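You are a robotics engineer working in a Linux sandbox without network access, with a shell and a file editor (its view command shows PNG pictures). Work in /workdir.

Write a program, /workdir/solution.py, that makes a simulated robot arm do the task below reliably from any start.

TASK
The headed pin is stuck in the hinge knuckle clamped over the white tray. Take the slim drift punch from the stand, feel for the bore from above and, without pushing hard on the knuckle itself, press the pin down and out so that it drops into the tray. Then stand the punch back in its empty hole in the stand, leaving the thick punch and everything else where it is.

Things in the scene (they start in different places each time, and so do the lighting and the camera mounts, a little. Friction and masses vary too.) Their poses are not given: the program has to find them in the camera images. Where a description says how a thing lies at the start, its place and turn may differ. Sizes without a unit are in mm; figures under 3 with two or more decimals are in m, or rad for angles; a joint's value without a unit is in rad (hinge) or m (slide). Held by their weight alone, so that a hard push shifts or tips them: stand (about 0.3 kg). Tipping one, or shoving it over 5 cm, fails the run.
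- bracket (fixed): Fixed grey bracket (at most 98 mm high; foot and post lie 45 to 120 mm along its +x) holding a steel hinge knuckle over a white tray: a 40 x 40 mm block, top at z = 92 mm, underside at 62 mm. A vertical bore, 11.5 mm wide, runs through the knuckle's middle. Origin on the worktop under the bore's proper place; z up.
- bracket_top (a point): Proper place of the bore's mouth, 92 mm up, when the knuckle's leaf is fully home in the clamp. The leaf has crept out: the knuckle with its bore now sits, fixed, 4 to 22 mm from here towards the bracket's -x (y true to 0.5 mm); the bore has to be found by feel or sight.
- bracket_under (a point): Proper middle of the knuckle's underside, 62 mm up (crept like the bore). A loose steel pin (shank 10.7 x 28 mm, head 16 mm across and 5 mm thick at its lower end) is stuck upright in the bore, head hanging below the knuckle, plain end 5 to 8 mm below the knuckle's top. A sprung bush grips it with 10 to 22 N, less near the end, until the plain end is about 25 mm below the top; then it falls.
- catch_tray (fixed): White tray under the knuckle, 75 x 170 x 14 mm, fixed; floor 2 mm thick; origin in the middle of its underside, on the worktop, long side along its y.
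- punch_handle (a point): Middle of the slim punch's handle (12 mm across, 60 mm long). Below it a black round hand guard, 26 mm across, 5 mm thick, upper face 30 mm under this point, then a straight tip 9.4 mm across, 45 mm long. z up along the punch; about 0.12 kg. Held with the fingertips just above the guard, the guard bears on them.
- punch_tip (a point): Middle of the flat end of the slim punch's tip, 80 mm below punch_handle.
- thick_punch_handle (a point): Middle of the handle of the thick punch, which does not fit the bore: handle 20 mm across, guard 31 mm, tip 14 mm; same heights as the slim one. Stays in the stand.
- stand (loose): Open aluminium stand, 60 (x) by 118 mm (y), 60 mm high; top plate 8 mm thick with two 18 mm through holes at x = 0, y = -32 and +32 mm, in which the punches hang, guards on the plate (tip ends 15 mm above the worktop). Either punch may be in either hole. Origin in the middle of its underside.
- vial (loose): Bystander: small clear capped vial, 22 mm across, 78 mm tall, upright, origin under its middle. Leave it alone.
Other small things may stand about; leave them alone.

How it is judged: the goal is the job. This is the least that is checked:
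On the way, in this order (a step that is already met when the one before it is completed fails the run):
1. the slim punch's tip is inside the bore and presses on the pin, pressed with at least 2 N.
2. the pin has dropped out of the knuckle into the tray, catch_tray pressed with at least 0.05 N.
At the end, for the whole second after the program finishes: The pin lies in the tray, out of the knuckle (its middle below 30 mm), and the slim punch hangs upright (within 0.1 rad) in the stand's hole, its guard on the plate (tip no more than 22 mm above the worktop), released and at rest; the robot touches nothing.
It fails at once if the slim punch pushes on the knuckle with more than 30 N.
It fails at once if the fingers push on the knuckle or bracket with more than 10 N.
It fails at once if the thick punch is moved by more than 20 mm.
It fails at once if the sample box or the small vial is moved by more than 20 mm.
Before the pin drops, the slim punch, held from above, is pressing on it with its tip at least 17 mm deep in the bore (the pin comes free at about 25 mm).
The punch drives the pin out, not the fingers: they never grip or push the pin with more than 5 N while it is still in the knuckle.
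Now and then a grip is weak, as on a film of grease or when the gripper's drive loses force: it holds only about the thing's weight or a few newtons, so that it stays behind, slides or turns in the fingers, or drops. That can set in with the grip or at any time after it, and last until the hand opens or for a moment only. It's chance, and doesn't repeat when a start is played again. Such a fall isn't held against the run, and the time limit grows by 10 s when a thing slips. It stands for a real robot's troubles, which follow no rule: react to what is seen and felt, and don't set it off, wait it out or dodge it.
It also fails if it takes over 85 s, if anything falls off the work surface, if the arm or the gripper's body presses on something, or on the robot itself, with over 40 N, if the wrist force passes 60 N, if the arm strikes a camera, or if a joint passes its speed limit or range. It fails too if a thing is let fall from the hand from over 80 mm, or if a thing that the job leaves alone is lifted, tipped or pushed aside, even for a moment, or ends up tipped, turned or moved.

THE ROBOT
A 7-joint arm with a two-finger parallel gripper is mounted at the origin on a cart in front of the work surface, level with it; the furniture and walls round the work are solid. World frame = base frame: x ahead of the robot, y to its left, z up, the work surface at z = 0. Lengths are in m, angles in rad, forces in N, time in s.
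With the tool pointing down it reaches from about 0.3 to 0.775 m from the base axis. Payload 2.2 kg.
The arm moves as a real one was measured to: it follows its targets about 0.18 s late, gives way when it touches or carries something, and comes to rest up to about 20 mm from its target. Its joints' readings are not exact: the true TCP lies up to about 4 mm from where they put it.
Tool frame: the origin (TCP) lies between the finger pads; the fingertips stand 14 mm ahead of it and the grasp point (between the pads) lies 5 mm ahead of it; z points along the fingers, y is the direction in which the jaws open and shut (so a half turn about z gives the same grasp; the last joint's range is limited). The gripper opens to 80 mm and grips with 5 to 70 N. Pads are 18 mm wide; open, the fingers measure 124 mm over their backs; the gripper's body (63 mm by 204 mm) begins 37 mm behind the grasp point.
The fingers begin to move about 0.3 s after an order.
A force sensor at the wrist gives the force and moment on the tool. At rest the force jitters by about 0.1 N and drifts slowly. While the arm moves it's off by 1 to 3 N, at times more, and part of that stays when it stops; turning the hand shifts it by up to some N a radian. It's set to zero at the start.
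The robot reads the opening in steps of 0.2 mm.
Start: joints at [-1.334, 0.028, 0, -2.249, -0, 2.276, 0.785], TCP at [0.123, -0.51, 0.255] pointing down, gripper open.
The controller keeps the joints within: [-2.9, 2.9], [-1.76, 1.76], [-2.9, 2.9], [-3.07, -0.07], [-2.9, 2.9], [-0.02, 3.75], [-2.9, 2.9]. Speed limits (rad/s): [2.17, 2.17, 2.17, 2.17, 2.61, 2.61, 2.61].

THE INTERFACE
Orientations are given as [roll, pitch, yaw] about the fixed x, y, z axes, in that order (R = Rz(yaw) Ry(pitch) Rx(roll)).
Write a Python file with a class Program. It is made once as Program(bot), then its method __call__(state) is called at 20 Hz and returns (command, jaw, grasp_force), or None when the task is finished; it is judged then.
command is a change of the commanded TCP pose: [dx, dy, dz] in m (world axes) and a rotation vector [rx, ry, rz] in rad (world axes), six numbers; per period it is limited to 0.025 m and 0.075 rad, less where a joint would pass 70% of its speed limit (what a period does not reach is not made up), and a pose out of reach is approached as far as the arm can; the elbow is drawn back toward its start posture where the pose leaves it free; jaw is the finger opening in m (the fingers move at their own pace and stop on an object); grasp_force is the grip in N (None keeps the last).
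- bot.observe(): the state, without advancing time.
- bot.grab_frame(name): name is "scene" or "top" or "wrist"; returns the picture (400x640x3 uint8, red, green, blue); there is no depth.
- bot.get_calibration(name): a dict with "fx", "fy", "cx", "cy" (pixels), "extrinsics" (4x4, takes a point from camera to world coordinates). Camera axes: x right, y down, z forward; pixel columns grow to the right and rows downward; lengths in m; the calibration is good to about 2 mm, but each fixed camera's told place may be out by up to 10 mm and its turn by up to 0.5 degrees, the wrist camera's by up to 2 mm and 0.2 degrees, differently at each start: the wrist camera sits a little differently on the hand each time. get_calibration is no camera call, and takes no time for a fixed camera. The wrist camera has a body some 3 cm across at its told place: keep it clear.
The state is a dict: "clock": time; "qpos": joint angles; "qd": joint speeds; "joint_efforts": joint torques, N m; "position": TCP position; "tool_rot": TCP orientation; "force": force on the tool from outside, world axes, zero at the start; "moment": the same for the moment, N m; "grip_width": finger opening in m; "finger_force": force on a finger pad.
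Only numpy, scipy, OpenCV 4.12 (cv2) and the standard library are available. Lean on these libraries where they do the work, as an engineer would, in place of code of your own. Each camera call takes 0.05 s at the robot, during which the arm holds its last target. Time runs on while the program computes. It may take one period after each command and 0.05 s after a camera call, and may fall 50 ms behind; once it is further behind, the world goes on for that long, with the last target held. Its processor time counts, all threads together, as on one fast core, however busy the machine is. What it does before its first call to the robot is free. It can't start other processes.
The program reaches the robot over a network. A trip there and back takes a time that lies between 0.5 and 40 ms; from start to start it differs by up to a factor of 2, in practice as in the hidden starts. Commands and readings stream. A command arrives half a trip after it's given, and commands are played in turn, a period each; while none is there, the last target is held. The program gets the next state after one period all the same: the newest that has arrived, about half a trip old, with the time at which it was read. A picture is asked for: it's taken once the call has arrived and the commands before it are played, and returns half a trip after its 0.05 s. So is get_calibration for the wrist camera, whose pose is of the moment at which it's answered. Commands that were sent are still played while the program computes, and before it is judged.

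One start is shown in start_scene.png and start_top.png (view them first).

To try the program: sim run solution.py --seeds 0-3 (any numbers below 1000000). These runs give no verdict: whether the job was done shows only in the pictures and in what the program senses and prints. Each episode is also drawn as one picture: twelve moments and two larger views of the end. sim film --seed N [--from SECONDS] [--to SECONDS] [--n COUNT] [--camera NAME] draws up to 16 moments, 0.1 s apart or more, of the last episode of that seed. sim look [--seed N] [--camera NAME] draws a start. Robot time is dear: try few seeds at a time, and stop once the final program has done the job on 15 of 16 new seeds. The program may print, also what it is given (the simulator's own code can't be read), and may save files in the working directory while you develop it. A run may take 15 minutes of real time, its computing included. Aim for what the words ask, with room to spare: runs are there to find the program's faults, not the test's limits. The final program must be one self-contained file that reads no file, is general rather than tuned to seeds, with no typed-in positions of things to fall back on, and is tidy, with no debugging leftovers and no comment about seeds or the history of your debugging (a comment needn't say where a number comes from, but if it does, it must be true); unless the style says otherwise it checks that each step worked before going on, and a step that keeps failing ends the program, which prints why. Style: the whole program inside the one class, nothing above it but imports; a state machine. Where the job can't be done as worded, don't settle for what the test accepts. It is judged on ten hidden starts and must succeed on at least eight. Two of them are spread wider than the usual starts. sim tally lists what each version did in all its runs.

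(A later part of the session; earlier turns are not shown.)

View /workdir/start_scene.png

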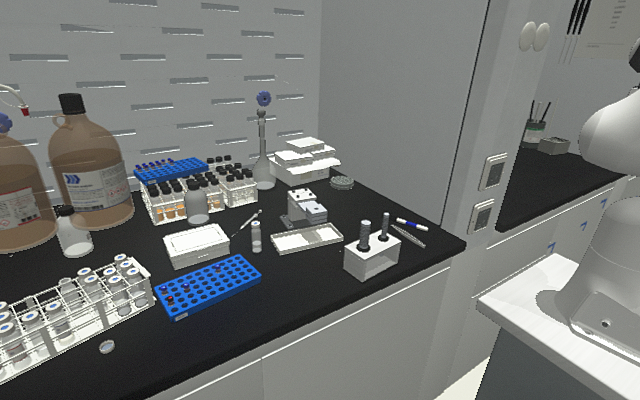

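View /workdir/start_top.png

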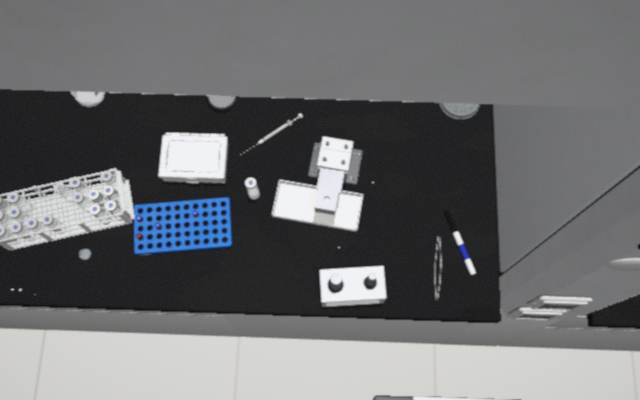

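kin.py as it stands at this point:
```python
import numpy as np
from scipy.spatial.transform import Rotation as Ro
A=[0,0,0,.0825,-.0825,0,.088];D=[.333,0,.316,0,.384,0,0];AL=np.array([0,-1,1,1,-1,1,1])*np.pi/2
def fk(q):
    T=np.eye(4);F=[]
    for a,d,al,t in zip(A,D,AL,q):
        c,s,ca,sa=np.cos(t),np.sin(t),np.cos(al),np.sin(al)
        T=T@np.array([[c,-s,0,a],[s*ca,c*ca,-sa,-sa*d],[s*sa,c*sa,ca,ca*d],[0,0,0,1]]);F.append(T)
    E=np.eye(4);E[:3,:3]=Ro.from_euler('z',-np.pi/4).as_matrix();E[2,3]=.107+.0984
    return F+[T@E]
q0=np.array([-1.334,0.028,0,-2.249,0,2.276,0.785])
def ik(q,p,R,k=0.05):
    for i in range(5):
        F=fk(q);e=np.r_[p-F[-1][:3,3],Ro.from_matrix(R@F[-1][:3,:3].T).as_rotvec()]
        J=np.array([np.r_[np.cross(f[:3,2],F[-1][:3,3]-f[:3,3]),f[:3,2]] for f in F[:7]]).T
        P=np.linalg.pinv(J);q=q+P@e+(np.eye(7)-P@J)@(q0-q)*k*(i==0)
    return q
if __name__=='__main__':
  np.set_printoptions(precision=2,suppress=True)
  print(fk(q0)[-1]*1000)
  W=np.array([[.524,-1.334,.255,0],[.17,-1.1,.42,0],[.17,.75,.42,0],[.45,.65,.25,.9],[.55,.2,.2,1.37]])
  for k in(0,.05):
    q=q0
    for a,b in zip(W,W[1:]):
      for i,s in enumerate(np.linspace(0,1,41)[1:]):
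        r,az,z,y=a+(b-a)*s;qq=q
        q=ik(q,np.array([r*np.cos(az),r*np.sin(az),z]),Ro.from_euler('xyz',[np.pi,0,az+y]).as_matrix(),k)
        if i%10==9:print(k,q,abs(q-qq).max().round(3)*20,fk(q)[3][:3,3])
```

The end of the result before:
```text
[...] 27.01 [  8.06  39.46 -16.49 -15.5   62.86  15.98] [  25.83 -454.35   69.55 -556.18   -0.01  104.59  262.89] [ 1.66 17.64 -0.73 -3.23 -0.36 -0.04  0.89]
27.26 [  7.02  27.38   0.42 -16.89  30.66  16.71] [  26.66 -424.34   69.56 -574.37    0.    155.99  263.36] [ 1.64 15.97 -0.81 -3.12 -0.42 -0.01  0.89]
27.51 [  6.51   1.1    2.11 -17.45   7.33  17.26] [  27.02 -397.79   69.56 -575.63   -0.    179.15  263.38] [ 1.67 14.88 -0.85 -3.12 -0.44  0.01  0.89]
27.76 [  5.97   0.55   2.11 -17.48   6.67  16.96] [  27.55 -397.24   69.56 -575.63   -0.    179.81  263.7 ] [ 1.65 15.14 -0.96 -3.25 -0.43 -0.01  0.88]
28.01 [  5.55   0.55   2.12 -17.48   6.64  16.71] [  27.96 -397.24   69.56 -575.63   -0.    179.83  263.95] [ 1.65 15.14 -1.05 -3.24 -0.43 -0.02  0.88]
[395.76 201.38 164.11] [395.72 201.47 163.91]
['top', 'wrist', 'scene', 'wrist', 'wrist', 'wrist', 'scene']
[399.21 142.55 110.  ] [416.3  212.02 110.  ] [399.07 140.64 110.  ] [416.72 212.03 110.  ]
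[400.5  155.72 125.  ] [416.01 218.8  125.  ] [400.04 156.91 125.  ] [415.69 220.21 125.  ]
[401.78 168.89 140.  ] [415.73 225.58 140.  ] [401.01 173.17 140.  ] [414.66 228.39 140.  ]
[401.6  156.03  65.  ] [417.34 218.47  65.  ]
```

```bash
cd /workdir; cat > arm.py <<'E'
import numpy as np,pickle
from kin import fk,Ro
MS=[4.97,.647,3.23,3.59,1.23,1.67,.735+.9]
CM=np.array([[.004,.002,-.05],[-.003,-.029,.003],[.028,.039,-.067],[-.053,.104,.027],[-.012,.041,-.038],[.06,-.014,-.01],[.005,0,.11]])
IN=[.02,.02,.03,.025,.03,.005,.01]
def jac(F):
    Z=np.array([f[:3,2] for f in F[:7]]);O=np.array([f[:3,3] for f in F[:7]]);return np.vstack([np.cross(Z,F[-1][:3,3]-O).T,Z.T])
def mass(F):
    Z=np.array([f[:3,2] for f in F[:7]]);O=np.array([f[:3,3] for f in F[:7]]);M=np.eye(7)*.1
    for i in range(7):
        c=F[i][:3,:3]@CM[i]+O[i];m=(np.arange(7)<=i)[:,None];Jv=np.cross(Z,c-O)*m;Jw=Z*m
        M+=MS[i]*Jv@Jv.T+IN[i]*Jw@Jw.T
    return M
KQ=np.array([40,30,50,25,35,25,10.]);DQ=np.array([4,6,5,5,3,2,1.])
def ik(q,p,R):
    for i in range(3):
        F=fk(q);e=np.r_[p-F[-1][:3,3],Ro.from_matrix(R@F[-1][:3,:3].T).as_rotvec()];J=jac(F);P=np.linalg.pinv(J)
        q=q+P@e
        if i==0:
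            n=(np.eye(7)-P@J)[:,2];q=q-n*q[2]*.05
    return q
class Arm:
    def __init__(s,q,qc,fr,kx=400,dx=37,delay=.06):
        s.q=q.copy();s.v=np.zeros(7);s.fr=np.array(fr);s.kx=kx;s.dx=dx;s.h=[qc]*5;s.delay=delay;s.f=np.zeros(7)
    def step(s,qc,ext=None):
        s.h=s.h[1:]+[qc];F=fk(s.q);J=jac(F);M=mass(F);dt=.01
        K=J.T@np.diag([s.kx]*3+[15]*3)@J+np.diag(KQ);D=J.T@np.diag([s.dx]*3+[2]*3)@J+np.diag(DQ)
        A=np.linalg.inv(M+dt*D)*dt;H=np.array(s.h)
        for k in range(5):
            u=3+(k+1)/5-s.delay/.05;i=min(int(u),3);t=H[i]+(H[i+1]-H[i])*(u-i)
            tau=K@(t-s.q)+(0 if ext is None else J.T@ext)
            v=A@(M@s.v/dt+tau+s.f)
            for it in range(4):
                for j in range(7):
                    n=min(max(s.f[j]-v[j]/A[j,j],-s.fr[j]),s.fr[j]);v=v+A[:,j]*(n-s.f[j]);s.f[j]=n
            s.v=v;s.q=s.q+v*dt
if __name__=='__main__':
    from scipy.optimize import least_squares
    np.set_printoptions(precision=2,suppress=True,linewidth=200)
    for fn in('d/p1_1234.pkl','d/p1_1233.pkl'):
      log,_=pickle.load(open(fn,'rb'));log=log[110:]
      qc=log[0][0]['qpos'];QC=[]
      for st,p,e in log:qc=ik(qc,p,Ro.from_euler('xyz',e).as_matrix());QC.append(qc)
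      def res(x):
        a=Arm(log[0][0]['qpos'],QC[0],x[:7],x[7]*100,x[8]*10,x[9]/10);r=[]
        for (st,p,e),qc in zip(log,QC):
            T=fk(a.q)[-1];Tm=fk(st['qpos'])[-1];r.append(np.r_[(T-Tm)[:3,3]*1e3,Ro.from_matrix(T[:3,:3]@Tm[:3,:3].T).as_rotvec()*200]);a.step(qc)
        return np.array(r[40:]).ravel()
      o=least_squares(res,[.5,1,.5,1,.5,.3,.3,4,3.7,.6],diff_step=.03,max_nfev=10,loss='soft_l1',bounds=(0,[5]*7+[20,20,1.5]))
      print(o.x,np.median(abs(o.fun.reshape(-1,6)),0),o.fun.reshape(-1,6).std(0))
E
time OMP_NUM_THREADS=1 python3 arm.py
```

```text
[0.39 0.86 1.06 1.05 1.42 0.64 0.88 3.84 3.9  0.77] [1.5  0.57 4.06 0.17 0.16 0.38] [0.96 0.81 0.61 0.48 0.4  2.17]
[0.39 0.86 0.98 1.01 1.39 0.67 0.88 3.84 3.97 0.89] [1.3  0.55 4.17 0.16 0.13 0.41] [0.7  0.84 0.56 0.38 0.38 2.06]

real	3m3.271s
user	3m2.543s
sys	0m0.268s
```

```bash
cd /workdir; cat > tune.py <<'E'
import numpy as np,sys
from arm import *
from multiprocessing import Pool
FR=np.array([.39,.86,1.0,1.03,1.4,.65,.88])
def trial(a):
    (ki,kf,dl,kr,sat),seed=a
    rng=np.random.default_rng(seed)
    P=np.array([rng.uniform(.36,.65),rng.uniform(.15,.4),.17]);R=Ro.from_euler('xyz',[np.pi,0,1.57]).as_matrix()
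    q=np.array([.5,.2,0,-2.2,0,2.4,-.3])
    for i in range(3):q=ik(q,P,R)
    arm=Arm(q+rng.normal(size=7)*.006,q,FR*rng.uniform(.75,1.3,7),385,39,rng.uniform(.07,.11));qc=q
    L=np.array([0,0,.075]);ref=P+R@L+rng.normal(size=3)*.002;b=np.zeros(6);E=[];ext=np.r_[rng.normal(size=2)*.5,-2,0,0,0]
    for k in range(110):
        if k>=60:ref=ref-[0,0,.0005]
        F=fk(arm.q);T=F[-1];r=T[:3,:3]@L;tip=T[:3,3]+r
        e=np.r_[ref-tip,Ro.from_matrix(R@T[:3,:3].T).as_rotvec()];E.append(e.copy())
        J=jac(F);K=J.T@np.diag([400]*3+[15]*3)@J+np.diag(KQ)
        Jt=J.copy();Jt[:3]+=np.cross(J[3:].T,r).T
        b[:3]+=.05*ki*np.clip(e[:3],-sat,sat);b[3:5]+=.05*kr*e[3:5]
        ee=e[:3]-([0,0,0] if k<60 else [0,0,0.0])
        idx=[0,1,3];dq=np.zeros(7);dq[idx]=np.linalg.solve(Jt[:3,idx],ee)
        ff=J@np.linalg.solve(K,kf*FR*np.clip(dq/dl,-1,1))
        u=b+ff;Rc=Ro.from_rotvec(u[3:]).as_matrix()@R
        qc=ik(qc,ref-R@L+u[:3],Rc);arm.step(qc,ext)
    E=np.array(E);l=np.hypot(E[:,0],E[:,1])*1e3
    return l[20:25].max(),l[30:40].max(),l[40:60].max(),l[70:].max(),abs(E[40:60,2]).max()*1e3,np.hypot(*E[-1,3:5])*1e3
if __name__=='__main__':
  np.set_printoptions(precision=2,suppress=True,linewidth=200)
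  with Pool(4) as p:
    for c in eval(sys.argv[1]):
        r=np.array(p.map(trial,[(c,s) for s in range(16)]));print(c,r.mean(0),r.max(0),flush=True)
E
time OMP_NUM_THREADS=1 python3 tune.py "[(2,0,1,.5,.005),(3.5,0,1,.5,.005),(5,0,1,.5,.003),(2,.6,.002,.5,.005),(1.5,.8,.002,.5,.005),(2,.6,.001,.5,.005),(2,.8,.004,.5,.005),(3,.6,.003,.5,.005),(2,.6,.002,0,.005),(2,.4,.001,.5,.005)]"
```

```text
(2, 0, 1, 0.5, 0.005) [1.44 1.07 0.75 3.04 0.47 6.28] [ 2.42  1.78  1.43  6.07  1.61 12.18]
(3.5, 0, 1, 0.5, 0.005) [1.57 1.35 1.09 3.23 0.75 6.86] [ 2.75  2.82  2.82  5.59  1.72 13.  ]
(5, 0, 1, 0.5, 0.003) [2.07 2.15 1.7  2.74 1.22 7.92] [ 3.18  3.91  3.55  6.29  3.07 12.33]
(2, 0.6, 0.002, 0.5, 0.005) [1.07 0.53 0.37 2.06 0.35 6.93] [ 1.85  1.35  0.74  5.03  0.67 14.5 ]
(1.5, 0.8, 0.002, 0.5, 0.005) [1.15 0.67 0.46 1.79 0.66 7.06] [ 1.97  1.33  0.76  5.09  1.23 15.98]
(2, 0.6, 0.001, 0.5, 0.005) [1.03 0.54 0.4  2.13 0.25 6.89] [ 1.8   1.31  0.89  5.07  0.6  14.33]
(2, 0.8, 0.004, 0.5, 0.005) [1.14 0.58 0.38 1.82 0.54 7.16] [ 1.96  1.31  0.81  5.08  0.87 15.43]
(3, 0.6, 0.003, 0.5, 0.005) [1.   0.62 0.51 2.48 0.34 7.24] [ 2.04  1.32  1.32  4.85  0.85 14.19]
(2, 0.6, 0.002, 0, 0.005) [ 1.04  0.58  0.43  2.43  0.36 16.53] [ 1.85  1.63  1.05  5.    0.67 24.42]
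(2, 0.4, 0.001, 0.5, 0.005) [1.24 0.57 0.4  2.23 0.23 6.83] [ 2.5   1.36  0.69  4.9   0.86 14.1 ]

real	0m22.434s
user	1m17.716s
sys	0m0.306s
```

```bash
cd /workdir; python3 - <<'E'
s=open('tune.py').read()
s=s.replace("(ki,kf,dl,kr,sat),seed=a","(ki,kf,dl,kr,sat,kv,lag,wz,wr),seed=a;H=[]")
s=s.replace("ref=ref-[0,0,.0005]","ref=ref-[0,0,.0004]\n        H.append(ref);old=H[max(0,k-lag)];v=(ref-H[max(0,k-1)])*20")
s=s.replace("e=np.r_[ref-tip","e=np.r_[old-tip")
a=s.index("        ee=");b=s.index("        ff=")
s=s[:a]+"""        W=np.array([1,1,1,wr,wr,wr*.3]);ee=np.r_[e[:3]*[1,1,wz]+kv*v,e[3:]*.1]
        A=Jt*W[:,None];dq=np.linalg.solve(A.T@A+np.diag([1,1,10,1,10,10,10])*1e-4,A.T@(W*ee))
"""+s[b:]
open('tune2.py','w').write(s)
E
time OMP_NUM_THREADS=1 python3 tune2.py "[(2,.6,.002,.5,.005,kv,4,wz,wr) for kv in(0,.2,.6) for wz in (1,.3) for wr in (.02,.3)]+[(2,.8,dl,.5,.005,kv,4,.3,wr) for kv in(.2,.6) for dl in (.002,.004) for wr in (.02,.3)]"
```

```text
(2, 0.6, 0.002, 0.5, 0.005, 0, 4, 1, 0.02) [0.98 0.52 0.42 1.66 0.31 7.64] [ 1.91  1.29  0.81  3.99  0.54 15.54]
(2, 0.6, 0.002, 0.5, 0.005, 0, 4, 1, 0.3) [1.11 0.61 0.62 1.94 0.38 5.25] [1.89 1.72 1.62 4.01 0.83 9.59]
(2, 0.6, 0.002, 0.5, 0.005, 0, 4, 0.3, 0.02) [1.06 0.49 0.44 1.93 0.54 7.19] [ 1.94  1.26  0.96  4.27  1.28 16.15]
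(2, 0.6, 0.002, 0.5, 0.005, 0, 4, 0.3, 0.3) [1.16 0.66 0.66 2.87 0.56 5.36] [ 1.95  1.74  1.57  5.49  1.92 12.21]
(2, 0.6, 0.002, 0.5, 0.005, 0.2, 4, 1, 0.02) [0.98 0.52 0.42 1.49 0.31 7.25] [ 1.91  1.29  0.81  3.62  0.54 14.09]
(2, 0.6, 0.002, 0.5, 0.005, 0.2, 4, 1, 0.3) [1.11 0.61 0.62 1.38 0.38 4.36] [1.89 1.72 1.62 3.13 0.83 8.14]
(2, 0.6, 0.002, 0.5, 0.005, 0.2, 4, 0.3, 0.02) [1.06 0.49 0.44 1.81 0.54 7.03] [ 1.94  1.26  0.96  3.96  1.28 14.5 ]
(2, 0.6, 0.002, 0.5, 0.005, 0.2, 4, 0.3, 0.3) [1.16 0.66 0.66 1.62 0.56 4.27] [1.95 1.74 1.57 3.89 1.92 7.83]
(2, 0.6, 0.002, 0.5, 0.005, 0.6, 4, 1, 0.02) [0.98 0.52 0.42 1.57 0.31 5.77] [ 1.91  1.29  0.81  3.42  0.54 11.46]
(2, 0.6, 0.002, 0.5, 0.005, 0.6, 4, 1, 0.3) [1.11 0.61 0.62 1.42 0.38 4.6 ] [1.89 1.72 1.62 3.12 0.83 8.55]
(2, 0.6, 0.002, 0.5, 0.005, 0.6, 4, 0.3, 0.02) [1.06 0.49 0.44 1.77 0.54 5.72] [ 1.94  1.26  0.96  3.55  1.28 11.62]
(2, 0.6, 0.002, 0.5, 0.005, 0.6, 4, 0.3, 0.3) [1.16 0.66 0.66 1.49 0.56 4.76] [1.95 1.74 1.57 3.67 1.92 8.63]
(2, 0.8, 0.002, 0.5, 0.005, 0.2, 4, 0.3, 0.02) [0.73 0.62 0.64 1.67 0.51 7.13] [ 1.62  1.27  1.44  3.91  1.32 15.08]
(2, 0.8, 0.002, 0.5, 0.005, 0.2, 4, 0.3, 0.3) [0.93 0.75 0.68 1.71 0.58 3.59] [2.01 1.61 1.73 3.58 1.91 6.94]
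(2, 0.8, 0.004, 0.5, 0.005, 0.2, 4, 0.3, 0.02) [0.91 0.51 0.55 1.78 0.81 7.81] [ 1.87  0.94  1.31  4.15  1.66 17.47]
(2, 0.8, 0.004, 0.5, 0.005, 0.2, 4, 0.3, 0.3) [0.81 0.67 0.79 2.17 0.74 3.69] [1.63 1.3  1.84 4.14 1.63 6.94]
(2, 0.8, 0.002, 0.5, 0.005, 0.6, 4, 0.3, 0.02) [0.73 0.62 0.64 1.45 0.51 5.28] [ 1.62  1.27  1.44  3.33  1.32 11.32]
(2, 0.8, 0.002, 0.5, 0.005, 0.6, 4, 0.3, 0.3) [0.93 0.75 0.68 1.51 0.58 4.01] [2.01 1.61 1.73 2.58 1.91 7.37]
(2, 0.8, 0.004, 0.5, 0.005, 0.6, 4, 0.3, 0.02) [0.91 0.51 0.55 1.69 0.81 6.81] [ 1.87  0.94  1.31  3.71  1.66 15.47]
(2, 0.8, 0.004, 0.5, 0.005, 0.6, 4, 0.3, 0.3) [0.81 0.67 0.79 1.62 0.74 4.32] [1.63 1.3  1.84 3.19 1.63 8.17]

real	0m32.101s
user	1m53.102s
sys	0m0.214s
```

```bash
cd /workdir; cat > solution.py <<'E'
import itertools
from collections import deque

import cv2
import numpy as np
from scipy.spatial.transform import Rotation


class Program:
    """Drives the stuck pin out of the hinge knuckle with the slim drift punch."""

    DT = 0.05
    PLATE_Z = 0.060
    KNUCKLE_Z = 0.092
    HOLE_Y = 0.032
    TIP_LENGTH = 0.045
    PUNCH_LENGTH = 0.110

    DH_A = (0, 0, 0, 0.0825, -0.0825, 0, 0.088)
    DH_D = (0.333, 0, 0.316, 0, 0.384, 0, 0)
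    DH_ALPHA = np.array([0, -1, 1, 1, -1, 1, 1]) * np.pi / 2
    JOINT_STIFFNESS = np.diag([40.0, 30, 50, 25, 35, 25, 10])
    TOOL_STIFFNESS = np.diag([390.0, 390, 390, 15, 15, 15])
    JOINT_FRICTION = np.array([0.39, 0.86, 1.0, 1.03, 1.4, 0.65, 0.88])

    def __init__(self, bot):
        self.bot = bot

    # ---------------------------------------------------------------- vision

    def picture(self, name):
        image = self.bot.grab_frame(name)
        return self.make_view(image, self.bot.get_calibration(name))

    @staticmethod
    def make_view(image, cal):
        pose = np.array(cal["extrinsics"])
        lens = np.array([[cal["fx"], 0, cal["cx"]], [0, cal["fy"], cal["cy"]], [0, 0, 1]])
        grey = image.astype(np.float32).mean(axis=2)
        return {"image": image, "eye": pose[:3, 3], "project": lens @ pose[:3, :3].T,
                "shade": cv2.GaussianBlur(np.log(grey + 20), (0, 0), 0.7)}

    @staticmethod
    def rectify(view, layer, corner, step, size):
        """Resamples a picture on a level plane: columns along x, rows along y."""
        plane = np.column_stack([[step, 0, 0], [0, step, 0], corner - view["eye"]])
        return cv2.warpPerspective(layer, view["project"] @ plane, size,
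                                   flags=cv2.INTER_LINEAR | cv2.WARP_INVERSE_MAP)

    def find_from_above(self, view, height, pattern):
        """Best match of a bright-on-dark pattern: returns score, position, yaw."""
        step, corner = 0.004, np.array([0.2, -0.1, height])
        white = cv2.GaussianBlur(view["image"].min(axis=2), (0, 0), 0.7).astype(np.float32)
        plan = np.clip((self.rectify(view, white, corner, step, (160, 220)) - 70) / 60, 0, 1)
        x, y = np.meshgrid(*[np.arange(-28, 29) * step] * 2)
        best = (-np.inf, None, None)
        for yaw in np.arange(-1.5, 1.6, 0.1):
            c, s = np.cos(yaw), np.sin(yaw)
            parts = pattern(x * c + y * s, y * c - x * s)
            kernel = sum(weight * mask / mask.sum() for mask, weight in parts)
            _, score, _, cell = cv2.minMaxLoc(cv2.filter2D(plan, -1, kernel.astype(np.float32)))
            if score > best[0]:
                best = (score, corner + np.r_[cell, 0] * step, yaw)
        return best

    def stand_pattern(self, x, y):
        hole = np.hypot(x, abs(y) - self.HOLE_Y)
        rim = np.maximum(abs(x) - 0.030, abs(y) - 0.059)
        return [((rim < 0) & (hole > 0.018), 1.0), (hole < 0.013, -0.6),
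                ((rim > 0.004) & (rim < 0.022), -0.7)]

    @staticmethod
    def tray_pattern(x, y):
        rim = np.maximum(abs(x) - 0.0375, abs(y) - 0.085)
        return [(rim < 0, 1.0), ((rim > 0.002) & (rim < 0.016) & ((x < 0) | (abs(y) > 0.05)), -1.0)]

    # An outline is an array with a row per edge point: position (3), outward normal (3), weight,
    # and polarity (+1 brighter outside, -1 darker outside, 0 either).

    @staticmethod
    def line(start, end, normal, count, weight, polarity):
        rest = np.tile([*normal, weight / count, polarity], (count, 1))
        return np.hstack([np.linspace(start, end, count), rest])

    @staticmethod
    def arc(centre, radius, first, last, count, weight, polarity):
        angle = np.linspace(first, last, count)
        normal = np.column_stack([np.cos(angle), np.sin(angle), np.zeros(count)])
        rest = np.tile([weight / count, polarity], (count, 1))
        return np.hstack([np.asarray(centre) + radius * normal, normal, rest])

    @staticmethod
    def edge_score(view, outline, origins, turns, reach):
        """Contrast across an outline, for each of many placements of it."""
        sides = np.vstack([outline[:, :3] + reach * outline[:, 3:6], outline[:, :3] - reach * outline[:, 3:6]])
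        turned = (view["project"] @ turns).astype(np.float32) @ sides.T.astype(np.float32)
        rays = turned + ((origins - view["eye"]) @ view["project"].T).astype(np.float32)[:, :, None]
        shade = cv2.remap(view["shade"], rays[:, 0] / rays[:, 2], rays[:, 1] / rays[:, 2],
                          cv2.INTER_LINEAR, borderMode=cv2.BORDER_REPLICATE)
        step = shade[:, :len(outline)] - shade[:, len(outline):]
        step = np.where(outline[:, 7] == 0, abs(step), step * outline[:, 7].astype(np.float32))
        return (step / (abs(step) + 0.2)) @ outline[:, 6] / outline[:, 6].sum()

    def fit(self, view, outline, guess, spans, place, reach=0.002, finest=0.0004):
        """Coarse-to-fine grid search over placement parameters: returns them and their score."""
        best = np.array(guess, float)
        offsets = [np.linspace(-span, span, count) for span, count in spans]
        pitch = np.array([2 * span / max(count - 1, 1) for span, count in spans])
        for _ in range(7):
            trials = best + np.stack(np.meshgrid(*offsets), axis=-1).reshape(-1, len(best))
            scores = np.concatenate([self.edge_score(view, outline, *place(part), reach)
                                     for part in np.array_split(trials, len(trials) // 2000 + 1)])
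            best = trials[scores.argmax()]
            pitch, reach = pitch * 0.55, max(reach * 0.65, finest)
            offsets = [np.arange(-2, 3) * p if p else [0.0] for p in pitch]
        return best, scores.max()

    @staticmethod
    def upright_placer(view):
        """Parameters x, y, rise, yaw; rise moves along the line of sight, so it changes only the scale."""
        def place(trials):
            origins = np.column_stack([trials[:, :2], np.zeros(len(trials))])
            return origins, Rotation.from_euler("z", trials[:, 3]).as_matrix()
        return place

    def fit_upright(self, view, outline, position, yaw, spans, reach):
        """Fits an upright thing: returns its position, yaw and score."""
        sight = (view["eye"] - position) / (view["eye"] - position)[2]

        def place(trials):
            origins = position + trials[:, :3] @ np.array([[1, 0, 0], [0, 1, 0], sight])
            return origins, Rotation.from_euler("z", trials[:, 3]).as_matrix()

        best, score = self.fit(view, outline, [0, 0, 0, yaw], spans, place, reach)
        return place(best[None])[0][0], best[3], score

    @staticmethod
    def bearing(view, point, yaw):
        """Direction from a point to the camera, in a frame turned by yaw."""
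        return np.arctan2(*(view["eye"] - point)[1::-1]) - yaw

    def guard_outline(self, view, centre, yaw, side, radius):
        toward = self.bearing(view, centre + side * self.HOLE_Y * np.array([-np.sin(yaw), np.cos(yaw), 0]), yaw)
        return self.arc([0, side * self.HOLE_Y, 0], radius, toward - 1.7, toward + 1.7, 20, 1.0, 1)

    def plate_outline(self):
        return np.vstack([self.line([s * 0.03, -0.055, 0], [s * 0.03, 0.055, 0], [s, 0, 0], 14, 1.0, 0) for s in (-1, 1)]
                         + [self.line([-0.027, s * 0.059, 0], [0.027, s * 0.059, 0], [0, s, 0], 8, 0.6, 0) for s in (-1, 1)])

    def fit_stand(self, view, centre, yaw):
        """Fits the stand with both punches in it: returns centre, yaw, the slim punch's side and score."""
        def outline(slim_radius, thick_radius, side):
            return np.vstack([self.plate_outline(), self.guard_outline(view, centre, yaw, side, slim_radius),
                              self.guard_outline(view, centre, yaw, -side, thick_radius)])

        centre, yaw, _ = self.fit_upright(view, outline(0.014, 0.014, 1), centre, yaw,
                                          [(0.027, 19), (0.027, 19), (0, 1), (0.2, 9)], 0.003)
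        spans = [(0.002, 5), (0.002, 5), (0.008, 5), (0.02, 3)]
        fits = [(*self.fit_upright(view, outline(0.0127, 0.0152, side), centre, yaw, spans, 0.0012), side)
                for side in (-1, 1)]
        return fits

    def knuckle_outline(self, view, centre, yaw, edges=1.0):
        away = self.bearing(view, centre, yaw) + np.pi
        return np.vstack([self.arc([0, 0, 0], 0.0057, away - 1.5, away + 1.5, 20, 2.0, 0),
                          self.arc([0, 0, 0], 0.0057, away + 1.7, away + 4.6, 12, 0.6, 0),
                          self.line([-0.02, -0.018, 0], [-0.02, 0.018, 0], [-1, 0, 0], 10, edges, 0)]
                         + [self.line([-0.018, s * 0.02, 0], [0.018, s * 0.02, 0], [0, s, 0], 10, edges, 0)
                            for s in (-1, 1)])
E
cat > t1.py <<'E'
import pickle,glob,time,numpy as np,cv2
from solution import *
np.set_printoptions(precision=4,suppress=True,linewidth=200,legacy='1.25')
P=Program(None)
def draw(view,ol,c,R,col=(255,0,0),im=None,k=2):
    if np.isscalar(R):R=Rotation.from_euler('z',R).as_matrix()
    if im is None:im=cv2.resize(view['image'],None,fx=k,fy=k,interpolation=cv2.INTER_CUBIC)
    r=(ol[:,:3]@R.T+c-view['eye'])@view['project'].T
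    for u in (r[:,:2]/r[:,2:]+.5)*k-.5:cv2.circle(im,tuple(int(round(a)) for a in u),1,col,-1)
    return im
if __name__=='__main__':
  for f in sorted(glob.glob('d/s0*')):
    d=pickle.load(open(f,'rb'));v=P.make_view(*d['top']);print(P.find_from_above(v,.06,P.stand_pattern),P.find_from_above(v,.01,P.tray_pattern))
  o=[]
  for f in sorted(glob.glob('d/p1*')):
    log,pics=pickle.load(open(f,'rb'));V=[P.make_view(p[1],p[2]) for p in pics]
    _,S,sy=P.find_from_above(V[0],.06,P.stand_pattern);_,B,by=P.find_from_above(V[0],.01,P.tray_pattern)
    for k in(4,5):
        t=time.process_time();r=P.fit_stand(V[k],S,sy);print(r,time.process_time()-t)
    c,y,_,s=max(r,key=lambda a:a[2]);o.append(draw(V[5],np.vstack([P.plate_outline(),P.guard_outline(V[5],c,y,s,.0127),P.guard_outline(V[5],c,y,-s,.0152)]),c,y))
    B[2]=.092;print(B,by)
    for k in(1,3):
        t=time.process_time();ol=P.knuckle_outline(V[k],B,by);c,y,s=P.fit_upright(V[k],ol,B,by,[(.033,45),(.033,45),(0,1),(.15,5)],.0015);print(c,y,s)
        c,y,s=P.fit_upright(V[k],ol,c,y,[(.001,5),(.001,5),(.008,5),(.03,3)],.001);print(c,y,s,time.process_time()-t)
    o.append(draw(V[3],ol,c,y))
  cv2.imwrite('o.png',np.vstack([np.hstack([a[:,300:1000] for a in o[i:i+2]]) for i in(0,2)])[...,::-1])
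E
OMP_NUM_THREADS=1 python3 t1.py
```

View /workdir/o.png

```text
(0.7668015360832214, array([0.42 , 0.328, 0.06 ]), 0.3000000000000016) (0.9080912470817566, array([0.556, 0.292, 0.01 ]), -0.29999999999999893)
(0.5906496047973633, array([0.448, 0.42 , 0.06 ]), -0.19999999999999885) (0.9221853613853455, array([0.596, 0.216, 0.01 ]), -0.19999999999999885)
(0.7452842593193054, array([0.364, 0.376, 0.06 ]), 0.10000000000000142) (0.9473969340324402, array([0.504, 0.112, 0.01 ]), -0.29999999999999893)
(0.6315249800682068, array([0.356, 0.38 , 0.06 ]), -0.09999999999999876) (0.9052110314369202, array([0.488, 0.272, 0.01 ]), 0.10000000000000142)
(0.767763614654541, array([0.396, 0.204, 0.06 ]), -0.19999999999999885) (0.9346415996551514, array([0.568, 0.22 , 0.01 ]), 0.3000000000000016)
(0.6944222450256348, array([0.372, 0.42 , 0.06 ]), 0.2000000000000015) (0.9394270181655884, array([0.556, 0.204, 0.01 ]), -0.29999999999999893)
(0.7060149312019348, array([0.448, 0.344, 0.06 ]), 0.3000000000000016) (0.930645227432251, array([0.572, 0.288, 0.01 ]), -0.29999999999999893)
(0.6741661429405212, array([0.5  , 0.296, 0.06 ]), -0.09999999999999876) (0.9069991111755371, array([0.644, 0.228, 0.01 ]), -0.09999999999999876)
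(0.6796642541885376, array([0.372, 0.428, 0.06 ]), -0.29999999999999893) (0.8993632793426514, array([0.54 , 0.316, 0.01 ]), -0.09999999999999876)
(0.7161496877670288, array([0.4  , 0.392, 0.06 ]), 0.3000000000000016) (0.904406726360321, array([0.596, 0.344, 0.01 ]), -0.19999999999999885)
(0.6730949878692627, array([0.368, 0.384, 0.06 ]), -0.19999999999999885) (0.9241054654121399, array([0.572, 0.312, 0.01 ]), 0.2000000000000015)
(0.6943995952606201, array([0.364, 0.324, 0.06 ]), -0.09999999999999876) (0.9136367440223694, array([0.644, 0.212, 0.01 ]), 0.2000000000000015)
[(array([0.3741, 0.419 , 0.0623]), 0.1869463687500015, 0.7566830184576767, -1), (array([0.3736, 0.4214, 0.0643]), 0.18590425625000154, 0.4516009087325314, 1)] 0.15348714100000116
[(array([0.3733, 0.4197, 0.0618]), 0.18843916843750153, 0.7731275589583996, -1), (array([0.3728, 0.4224, 0.0636]), 0.18798621250000153, 0.43692305449436036, 1)] 0.10462118600000103
[0.556 0.204 0.092] -0.29999999999999893
[0.5676 0.2185 0.092 ] -0.32268749999999896 0.5449968976650523
[0.5675 0.2189 0.0932] -0.32427185671874903 0.5516371527836395 0.12457125400000102
[0.5671 0.2195 0.092 ] -0.3223371328124989 0.559358815918261
[0.567  0.2199 0.0931] -0.3194116364062489 0.5677520412178381 0.07986623399999893
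[(array([0.4087, 0.1856, 0.0619]), -0.24973005656249883, 0.6651256522061406, -1), (array([0.4091, 0.1884, 0.0643]), -0.24954704406249884, 0.4097650369436891, 1)] 0.09815816000000055
[(array([0.4081, 0.1866, 0.0616]), -0.24787038109374882, 0.6696419500090838, -1), (array([0.4086, 0.1892, 0.0634]), -0.2445942682812488, 0.39694474811563696, 1)] 0.09547931799999887
[0.568 0.22  0.092] 0.3000000000000016
[0.5745 0.2015 0.092 ] 0.2246225367187516 0.4803805647243282
[0.5744 0.2033 0.0951] 0.2328671175000016 0.4929086609045046 0.06316632100000064
[0.5741 0.2024 0.092 ] 0.23520937500000158 0.5618248613152123
[0.5741 0.2045 0.0948] 0.2343789557812516 0.5907111894983768 0.05952674999999985
```

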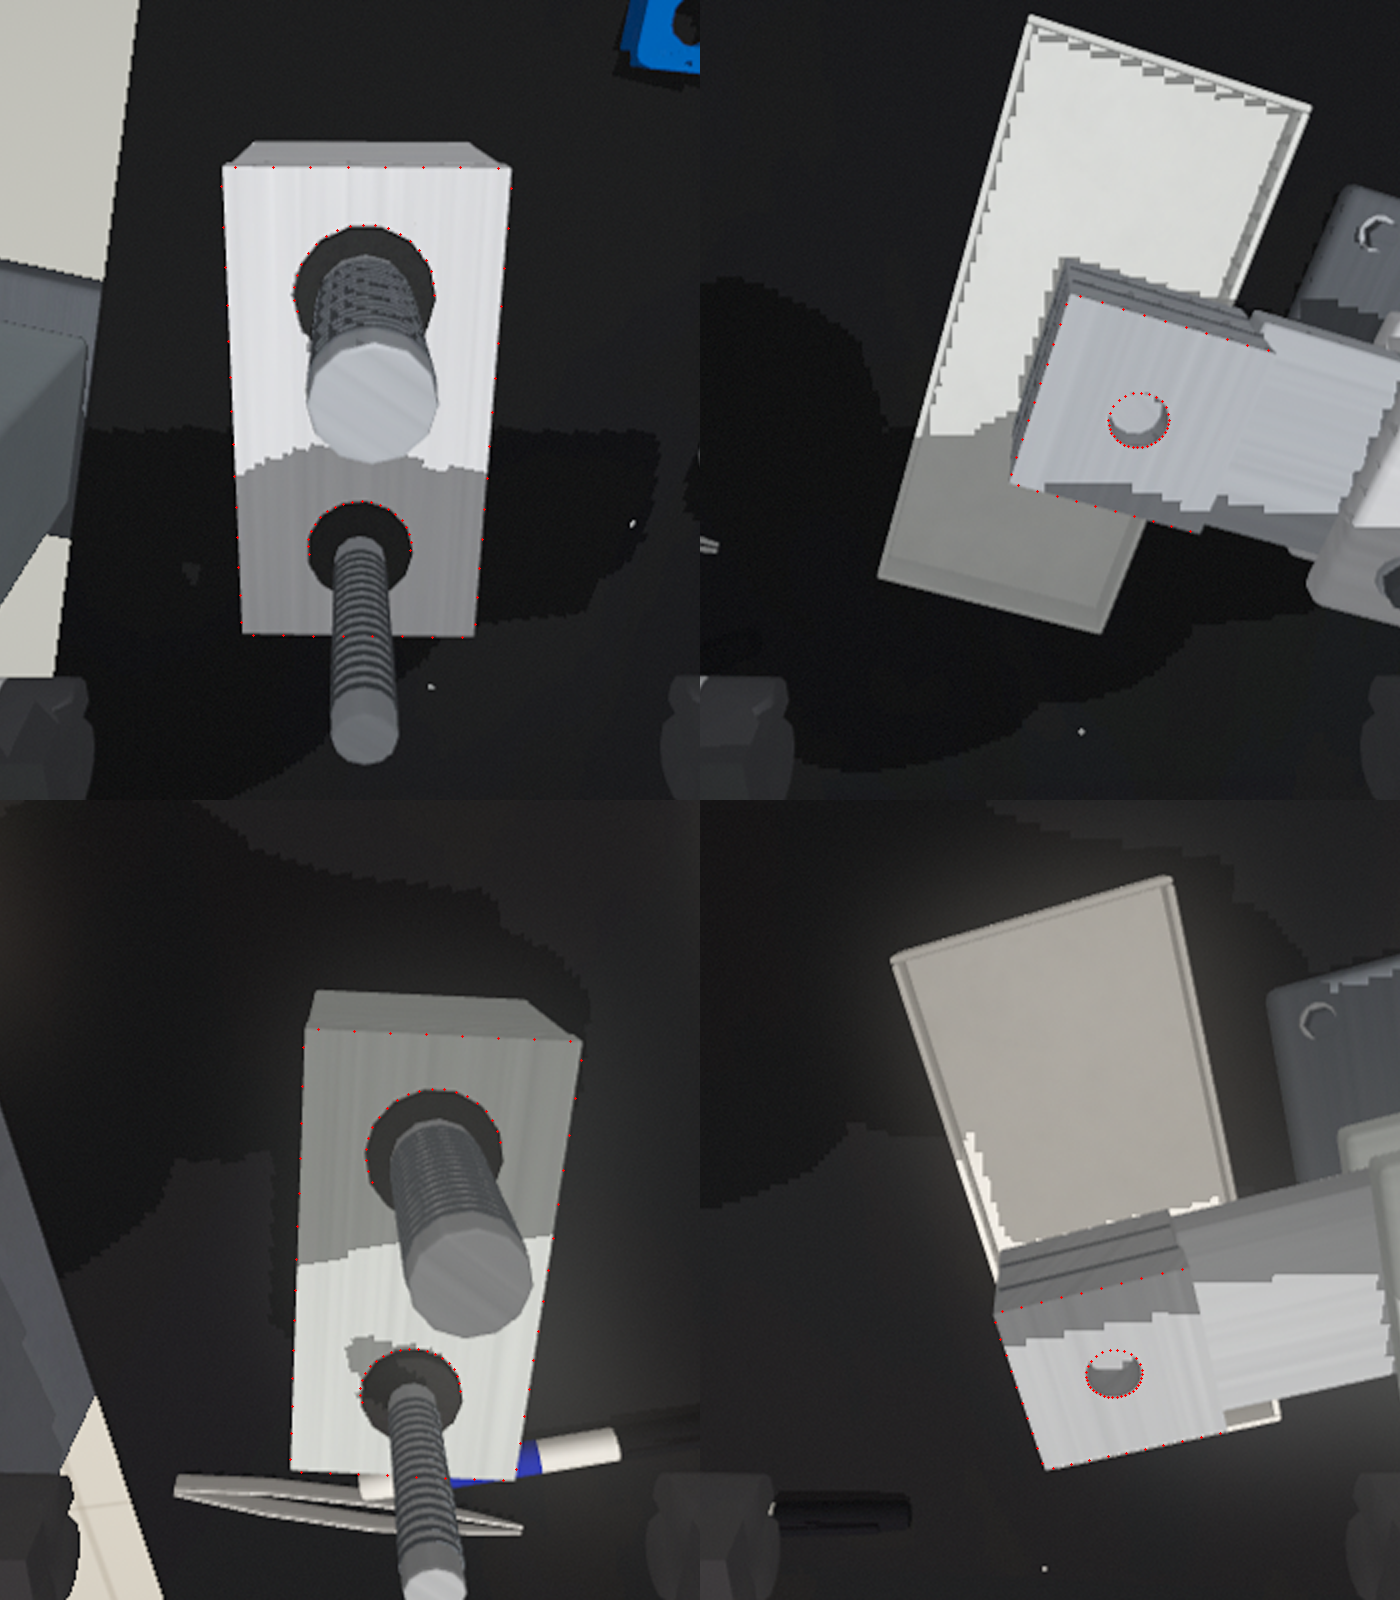

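```bash
cd /workdir; cp solution.py vis0.py; cat > mot0.py <<'E'

    # ---------------------------------------------------------------- servo

    def start(self, state):
        self.goal = self.tcp.copy()
        self.goal_rot = self.rot
        self.sent = (self.tcp.copy(), self.rot)
        self.trail = deque([self.goal.copy()] * 8, maxlen=8)
        self.bias = np.zeros(6)
        self.lever = np.zeros(3)
        self.feeling = False
        self.zero = np.zeros(3)
        self.load = 0.0
        self.jaw, self.grip = 0.08, 20.0

    def __call__(self, state):
        self.state = state
        self.tcp = np.array(state["position"])
        self.rot = Rotation.from_euler("xyz", state["tool_rot"])
        if not hasattr(self, "machine"):
            self.start(state)
            self.machine = self.run()
        try:
            next(self.machine)
        except StopIteration:
            return None
        return self.servo(), self.jaw, self.grip

    @property
    def point(self):
        return self.tcp + self.rot.apply(self.lever)

    @property
    def force(self):
        return np.array(self.state["force"]) - self.zero

    def jacobian(self, point):
        frame, columns = np.eye(4), []
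        for a, d, alpha, q in zip(self.DH_A, self.DH_D, self.DH_ALPHA, self.state["qpos"]):
            c, s, ca, sa = np.cos(q), np.sin(q), np.cos(alpha), np.sin(alpha)
            frame = frame @ [[c, -s, 0, a], [s * ca, c * ca, -sa, -sa * d], [s * sa, c * sa, ca, ca * d], [0, 0, 0, 1]]
            columns.append(np.r_[np.cross(frame[:3, 2], point - frame[:3, 3]), frame[:3, 2]])
        return np.array(columns).T

    def servo(self):
        speed = (self.goal - self.trail[-1]) / self.DT
        self.trail.append(self.goal.copy())
        error = self.trail[-5] - self.point
        twist = (self.goal_rot * self.rot.inv()).as_rotvec()
        if self.feeling:
            error[2] = 0
        if np.ptp(self.trail, axis=0).max() < 0.012:
            self.bias[:3] += 2.0 * self.DT * np.clip(error, -0.005, 0.005)
            self.bias[3:] += 0.7 * self.DT * np.clip(twist, -0.03, 0.03)
        at_tcp, at_point = self.jacobian(self.tcp), self.jacobian(self.point)
        give = at_tcp @ np.linalg.inv(at_tcp.T @ self.TOOL_STIFFNESS @ at_tcp + self.JOINT_STIFFNESS)
        weights = np.array([1, 1, 1, 0.2, 0.2, 0.06])
        rows = at_point * weights[:, None]
        wanted = weights * np.r_[error + 0.3 * speed, 0.1 * twist]
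        turns = np.linalg.solve(rows.T @ rows + np.diag([1, 1, 10, 1, 10, 10, 10]) * 1e-4, rows.T @ wanted)
        offset = self.bias + give @ (0.6 * self.JOINT_FRICTION * np.clip(turns / 0.002, -1, 1))
        self.load += 0.5 * ((max(self.force[2], 0) if self.feeling else 0) - self.load)
        offset += give @ at_point[2] * -self.load * [1, 1, 0, 1, 1, 1]
        position = self.goal - self.goal_rot.apply(self.lever) + offset[:3]
        rotation = Rotation.from_rotvec(offset[3:]) * self.goal_rot
        shift, turn = position - self.sent[0], (rotation * self.sent[1].inv()).as_rotvec()
        shift *= 0.024 / max(np.linalg.norm(shift), 0.024)
        turn *= 0.072 / max(np.linalg.norm(turn), 0.072)
        self.sent = (self.sent[0] + shift, Rotation.from_rotvec(turn) * self.sent[1])
        return np.r_[shift, turn]

    def steer(self, lever):
        shift = self.goal_rot.apply(lever - self.lever)
        self.lever, self.goal = np.array(lever), self.goal + shift
        self.trail = deque((p + shift for p in self.trail), maxlen=8)

    @staticmethod
    def down(yaw):
        return Rotation.from_euler("xyz", [np.pi, 0, yaw])

    def ease(self, seconds):
        count = max(int(round(seconds / self.DT)), 1)
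        return (1 - np.cos(np.pi * np.arange(1, count + 1) / count)) / 2

    def wait(self, seconds):
        for _ in range(int(round(seconds / self.DT))):
            yield

    def move(self, goal, rot=None, speed=0.2):
        first, first_rot = self.goal.copy(), self.goal_rot
        turn = np.zeros(3) if rot is None else (rot * first_rot.inv()).as_rotvec()
        for share in self.ease(0.3 + max(np.linalg.norm(goal - first) / speed, np.linalg.norm(turn) / 0.9)):
            self.goal = first + share * (goal - first)
            self.goal_rot = Rotation.from_rotvec(share * turn) * first_rot
            yield

    def settle(self, tolerance, timeout=2.0):
        calm = 0
        for _ in range(int(timeout / self.DT)):
            near = np.linalg.norm((self.goal - self.point) * [1, 1, 0.5]) < tolerance
            calm = calm + 1 if near and np.abs(self.state["qd"]).max() < 0.02 else 0
            if calm >= 2:
                return
            yield

    def tare(self):
        readings = []
        for _ in range(3):
            readings.append(self.state["force"])
            yield
        self.zero = np.mean(readings, axis=0)

    def lean(self, force, speed=0.015):
        self.feeling = True
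        self.goal[2] -= self.DT * np.clip(0.005 * (force - self.force[2]), -0.03, speed)

    def touch(self, floor, force=2.5):
        felt = 0
        while self.point[2] > floor:
            felt = felt + 1 if self.force[2] > force else 0
            if felt >= 3:
                return True
            self.lean(force + 1.5)
            yield
        return False

    def relax(self):
        self.feeling = False
        self.goal[2] = self.point[2]
        self.trail.extend([self.goal.copy()] * 8)
E
cat > try0.py <<'E'

    def run(self):
        say=lambda *a:print('%.1f'%self.state['clock'],*a)
        np.set_printoptions(precision=4,suppress=True,legacy='1.25')
        v=self.picture('top');_,S,sy=self.find_from_above(v,.06,self.stand_pattern);_,B,by=self.find_from_above(v,.01,self.tray_pattern);B[2]=.092
        pol=lambda a:np.array([.16*np.cos(a),.16*np.sin(a),.4])
        yield from self.move(pol(-1.1),self.down(-1.1),.25)
        for s in self.ease(1.8):
            a=-1.1+2*s;self.goal=pol(a);self.goal_rot=self.down(a);yield
        self.jaw=.04
        yield from self.move(np.array([.36,.3,.25]),self.down(np.pi/2),.25)
        yield from self.move(B+[0,0,.09]);yield from self.settle(.01)
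        v=self.picture('wrist');ol=self.knuckle_outline(v,B,by)
        B,by,s=self.fit_upright(v,ol,B,by,[(.033,45),(.033,45),(0,1),(.15,5)],.0015)
        B,by,s=self.fit_upright(v,ol,B,by,[(.001,5),(.001,5),(.008,5),(.03,3)],.001);say('bore',B,by,s)
        yield from self.move(S+[0,0,.12],self.down(np.pi/2+sy));yield from self.settle(.01)
        S,sy,s,side=max(self.fit_stand(self.picture('wrist'),S,sy),key=lambda a:a[2]);say('stand',S,sy,s,side)
        H=S+side*.032*np.array([-np.sin(sy),np.cos(sy),0])
        yield from self.move(H+[0,0,.095],self.down(np.pi/2+sy));yield from self.settle(.002)
        yield from self.move(H+[0,0,.042],speed=.08);yield from self.settle(.001);yield from self.tare()
        r=yield from self.touch(H[2]+.021);say('palm',r,self.point-H)
        self.relax();yield from self.settle(.001,1)
        self.jaw,self.grip=0,50;yield from self.wait(1.0);say(self.state['grip_width'],self.state['finger_force'],self.force)
        self.picture('wrist')
        tip=H-[0,0,.045];self.steer(self.rot.inv().apply(tip-self.tcp));say('lever',self.lever)
        yield from self.move(tip+[0,0,.06],speed=.08);yield from self.move(tip+[0,0,.125]);yield from self.settle(.003);self.picture('wrist');say(self.force)
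        d=np.array([np.sin(by),-np.cos(by),0])
        yield from self.move(B+d*.012+[0,0,.045],self.down(np.pi/2+by))
        yield from self.move(B+d*.012+[0,0,.008],speed=.08);yield from self.settle(.001);self.picture('wrist');yield from self.tare()
        r=yield from self.touch(B[2]-.01);say('top',r,self.point-B);top=self.point[2];self.picture('wrist')
        for k in range(100):
            e=B-self.goal;e[2]=0;self.goal+=e*min(1,.0004/(np.linalg.norm(e)+1e-9));self.lean(2.5);yield
            if self.point[2]<top-.003:break
        say('in',k,self.point-B);self.picture('wrist')
        if k<99:
            self.goal[:2]=self.point[:2]
            while self.point[2]>top-.027 and self.goal[2]>top-.1:self.lean(27,.015);yield
        self.relax();yield from self.wait(.6);self.picture('wrist')
        yield from self.move(self.goal+[0,0,.045],speed=.05)
        yield from self.move(B+[0,0,.05]);self.picture('wrist')
        yield from self.move(tip+[0,0,.125],self.down(np.pi/2+sy))
        yield from self.move(tip+[0,0,.055]);yield from self.settle(.0015);self.picture('wrist')
        yield from self.move(tip+[0,0,.008],speed=.06);yield from self.tare()
        r=yield from self.touch(tip[2]-.01);say('seat',r,self.point-tip);self.relax()
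        self.jaw=.04;yield from self.wait(.8)
        yield from self.move(tip+[0,0,.09]);yield from self.wait(.4);self.picture('wrist');self.picture('top');self.picture('scene')
E
cat > tail.py <<'E'

import pickle,os,time
_Base=Program
class Program(_Base):
    def __init__(s,bot):
        super().__init__(bot);s.log=[];s.pics=[]
    def picture(s,name):
        im=s.bot.grab_frame(name);c=s.bot.get_calibration(name);s.pics.append((name,im,c,s.state,getattr(s,'stage',''),s.lever.copy()));return s.make_view(im,c)
    def __call__(s,st):
        r=super().__call__(st)
        s.log.append((st,s.goal.copy(),s.point,s.force,s.bias.copy(),getattr(s,'stage','')))
        if not hasattr(s,'fn'):s.fn='/workdir/d/%s_%d.pkl'%(TAG,os.getpid());print(s.fn);s.f=open(s.fn,'wb')
        if r is None or len(s.log)>10:pickle.dump((s.log,s.pics),s.f);s.f.flush();s.log=[];s.pics=[]
        return r
E
cat > ld.py <<'E'
import pickle
def load(fn):
    L=[];P=[];f=open(fn,'rb')
    while 1:
        try:l,p=pickle.load(f)
        except Exception:return L,P
        L+=l;P+=p
E
(cat vis0.py mot0.py try0.py tail.py; echo "TAG='a'") > dev.py; sim run dev.py --seeds 0-1
```

```text
seed 0: ran (38.33 s, 0.55 s of it while the program computed)
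  peaks (forces smoothed over 0.04 s; joint_speed as a share of its limit): {'wrist_N': 6.46, 'joint_speed': 0.6}
  printed:
    /workdir/d/a_1429.pkl
    8.1 bore [0.5672 0.2195 0.0929] -0.325432687499999 0.5456440597959697
    10.3 stand [0.3743 0.419  0.0619] 0.18935097562500153 0.7607471484199658 -1
    14.3 palm True [-0.0003 -0.0001  0.03  ]
    15.4 0.010442 49.99423831701279 [-0.5346 -0.4903  0.7509]
    15.4 lever [-0.0001 -0.0002  0.0752]
    17.8 [-0.4924 -0.174  -1.4668]
    22.7 top True [-0.0027 -0.011   0.001 ]
    24.3 in 29 [-0.0025 -0.0016 -0.0031]
    34.8 seat True [0.0005 0.0001 0.0001]
seed 1: ran (38.78 s, 0.58 s of it while the program computed)
  peaks (forces smoothed over 0.04 s; joint_speed as a share of its limit): {'wrist_N': 3.64, 'joint_speed': 0.6}
  printed:
    /workdir/d/a_1431.pkl
    8.1 bore [0.5742 0.204  0.0948] 0.22868269171875158 0.5275012566416992
    9.8 stand [0.4082 0.1859 0.0612] -0.24648780484374883 0.666002410730081 -1
    14.4 palm True [-0.0001  0.0002  0.0306]
    15.4 0.010896 25.02169243991375 [0.0396 0.03   1.3996]
    15.4 lever [-0.0004 -0.0001  0.0757]
    17.8 [ 0.072   0.1391 -1.1842]
    22.2 top True [ 0.0031 -0.0115 -0.0014]
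    27.3 in 99 [-0.0003  0.0002 -0.0015]
    35.3 seat True [ 0.0009  0.0007 -0.    ]
seed 0 drawn, picture: /workdir/pics/film_16_0.png
seed 1 drawn, picture: /workdir/pics/film_16_1.png
2 run
```

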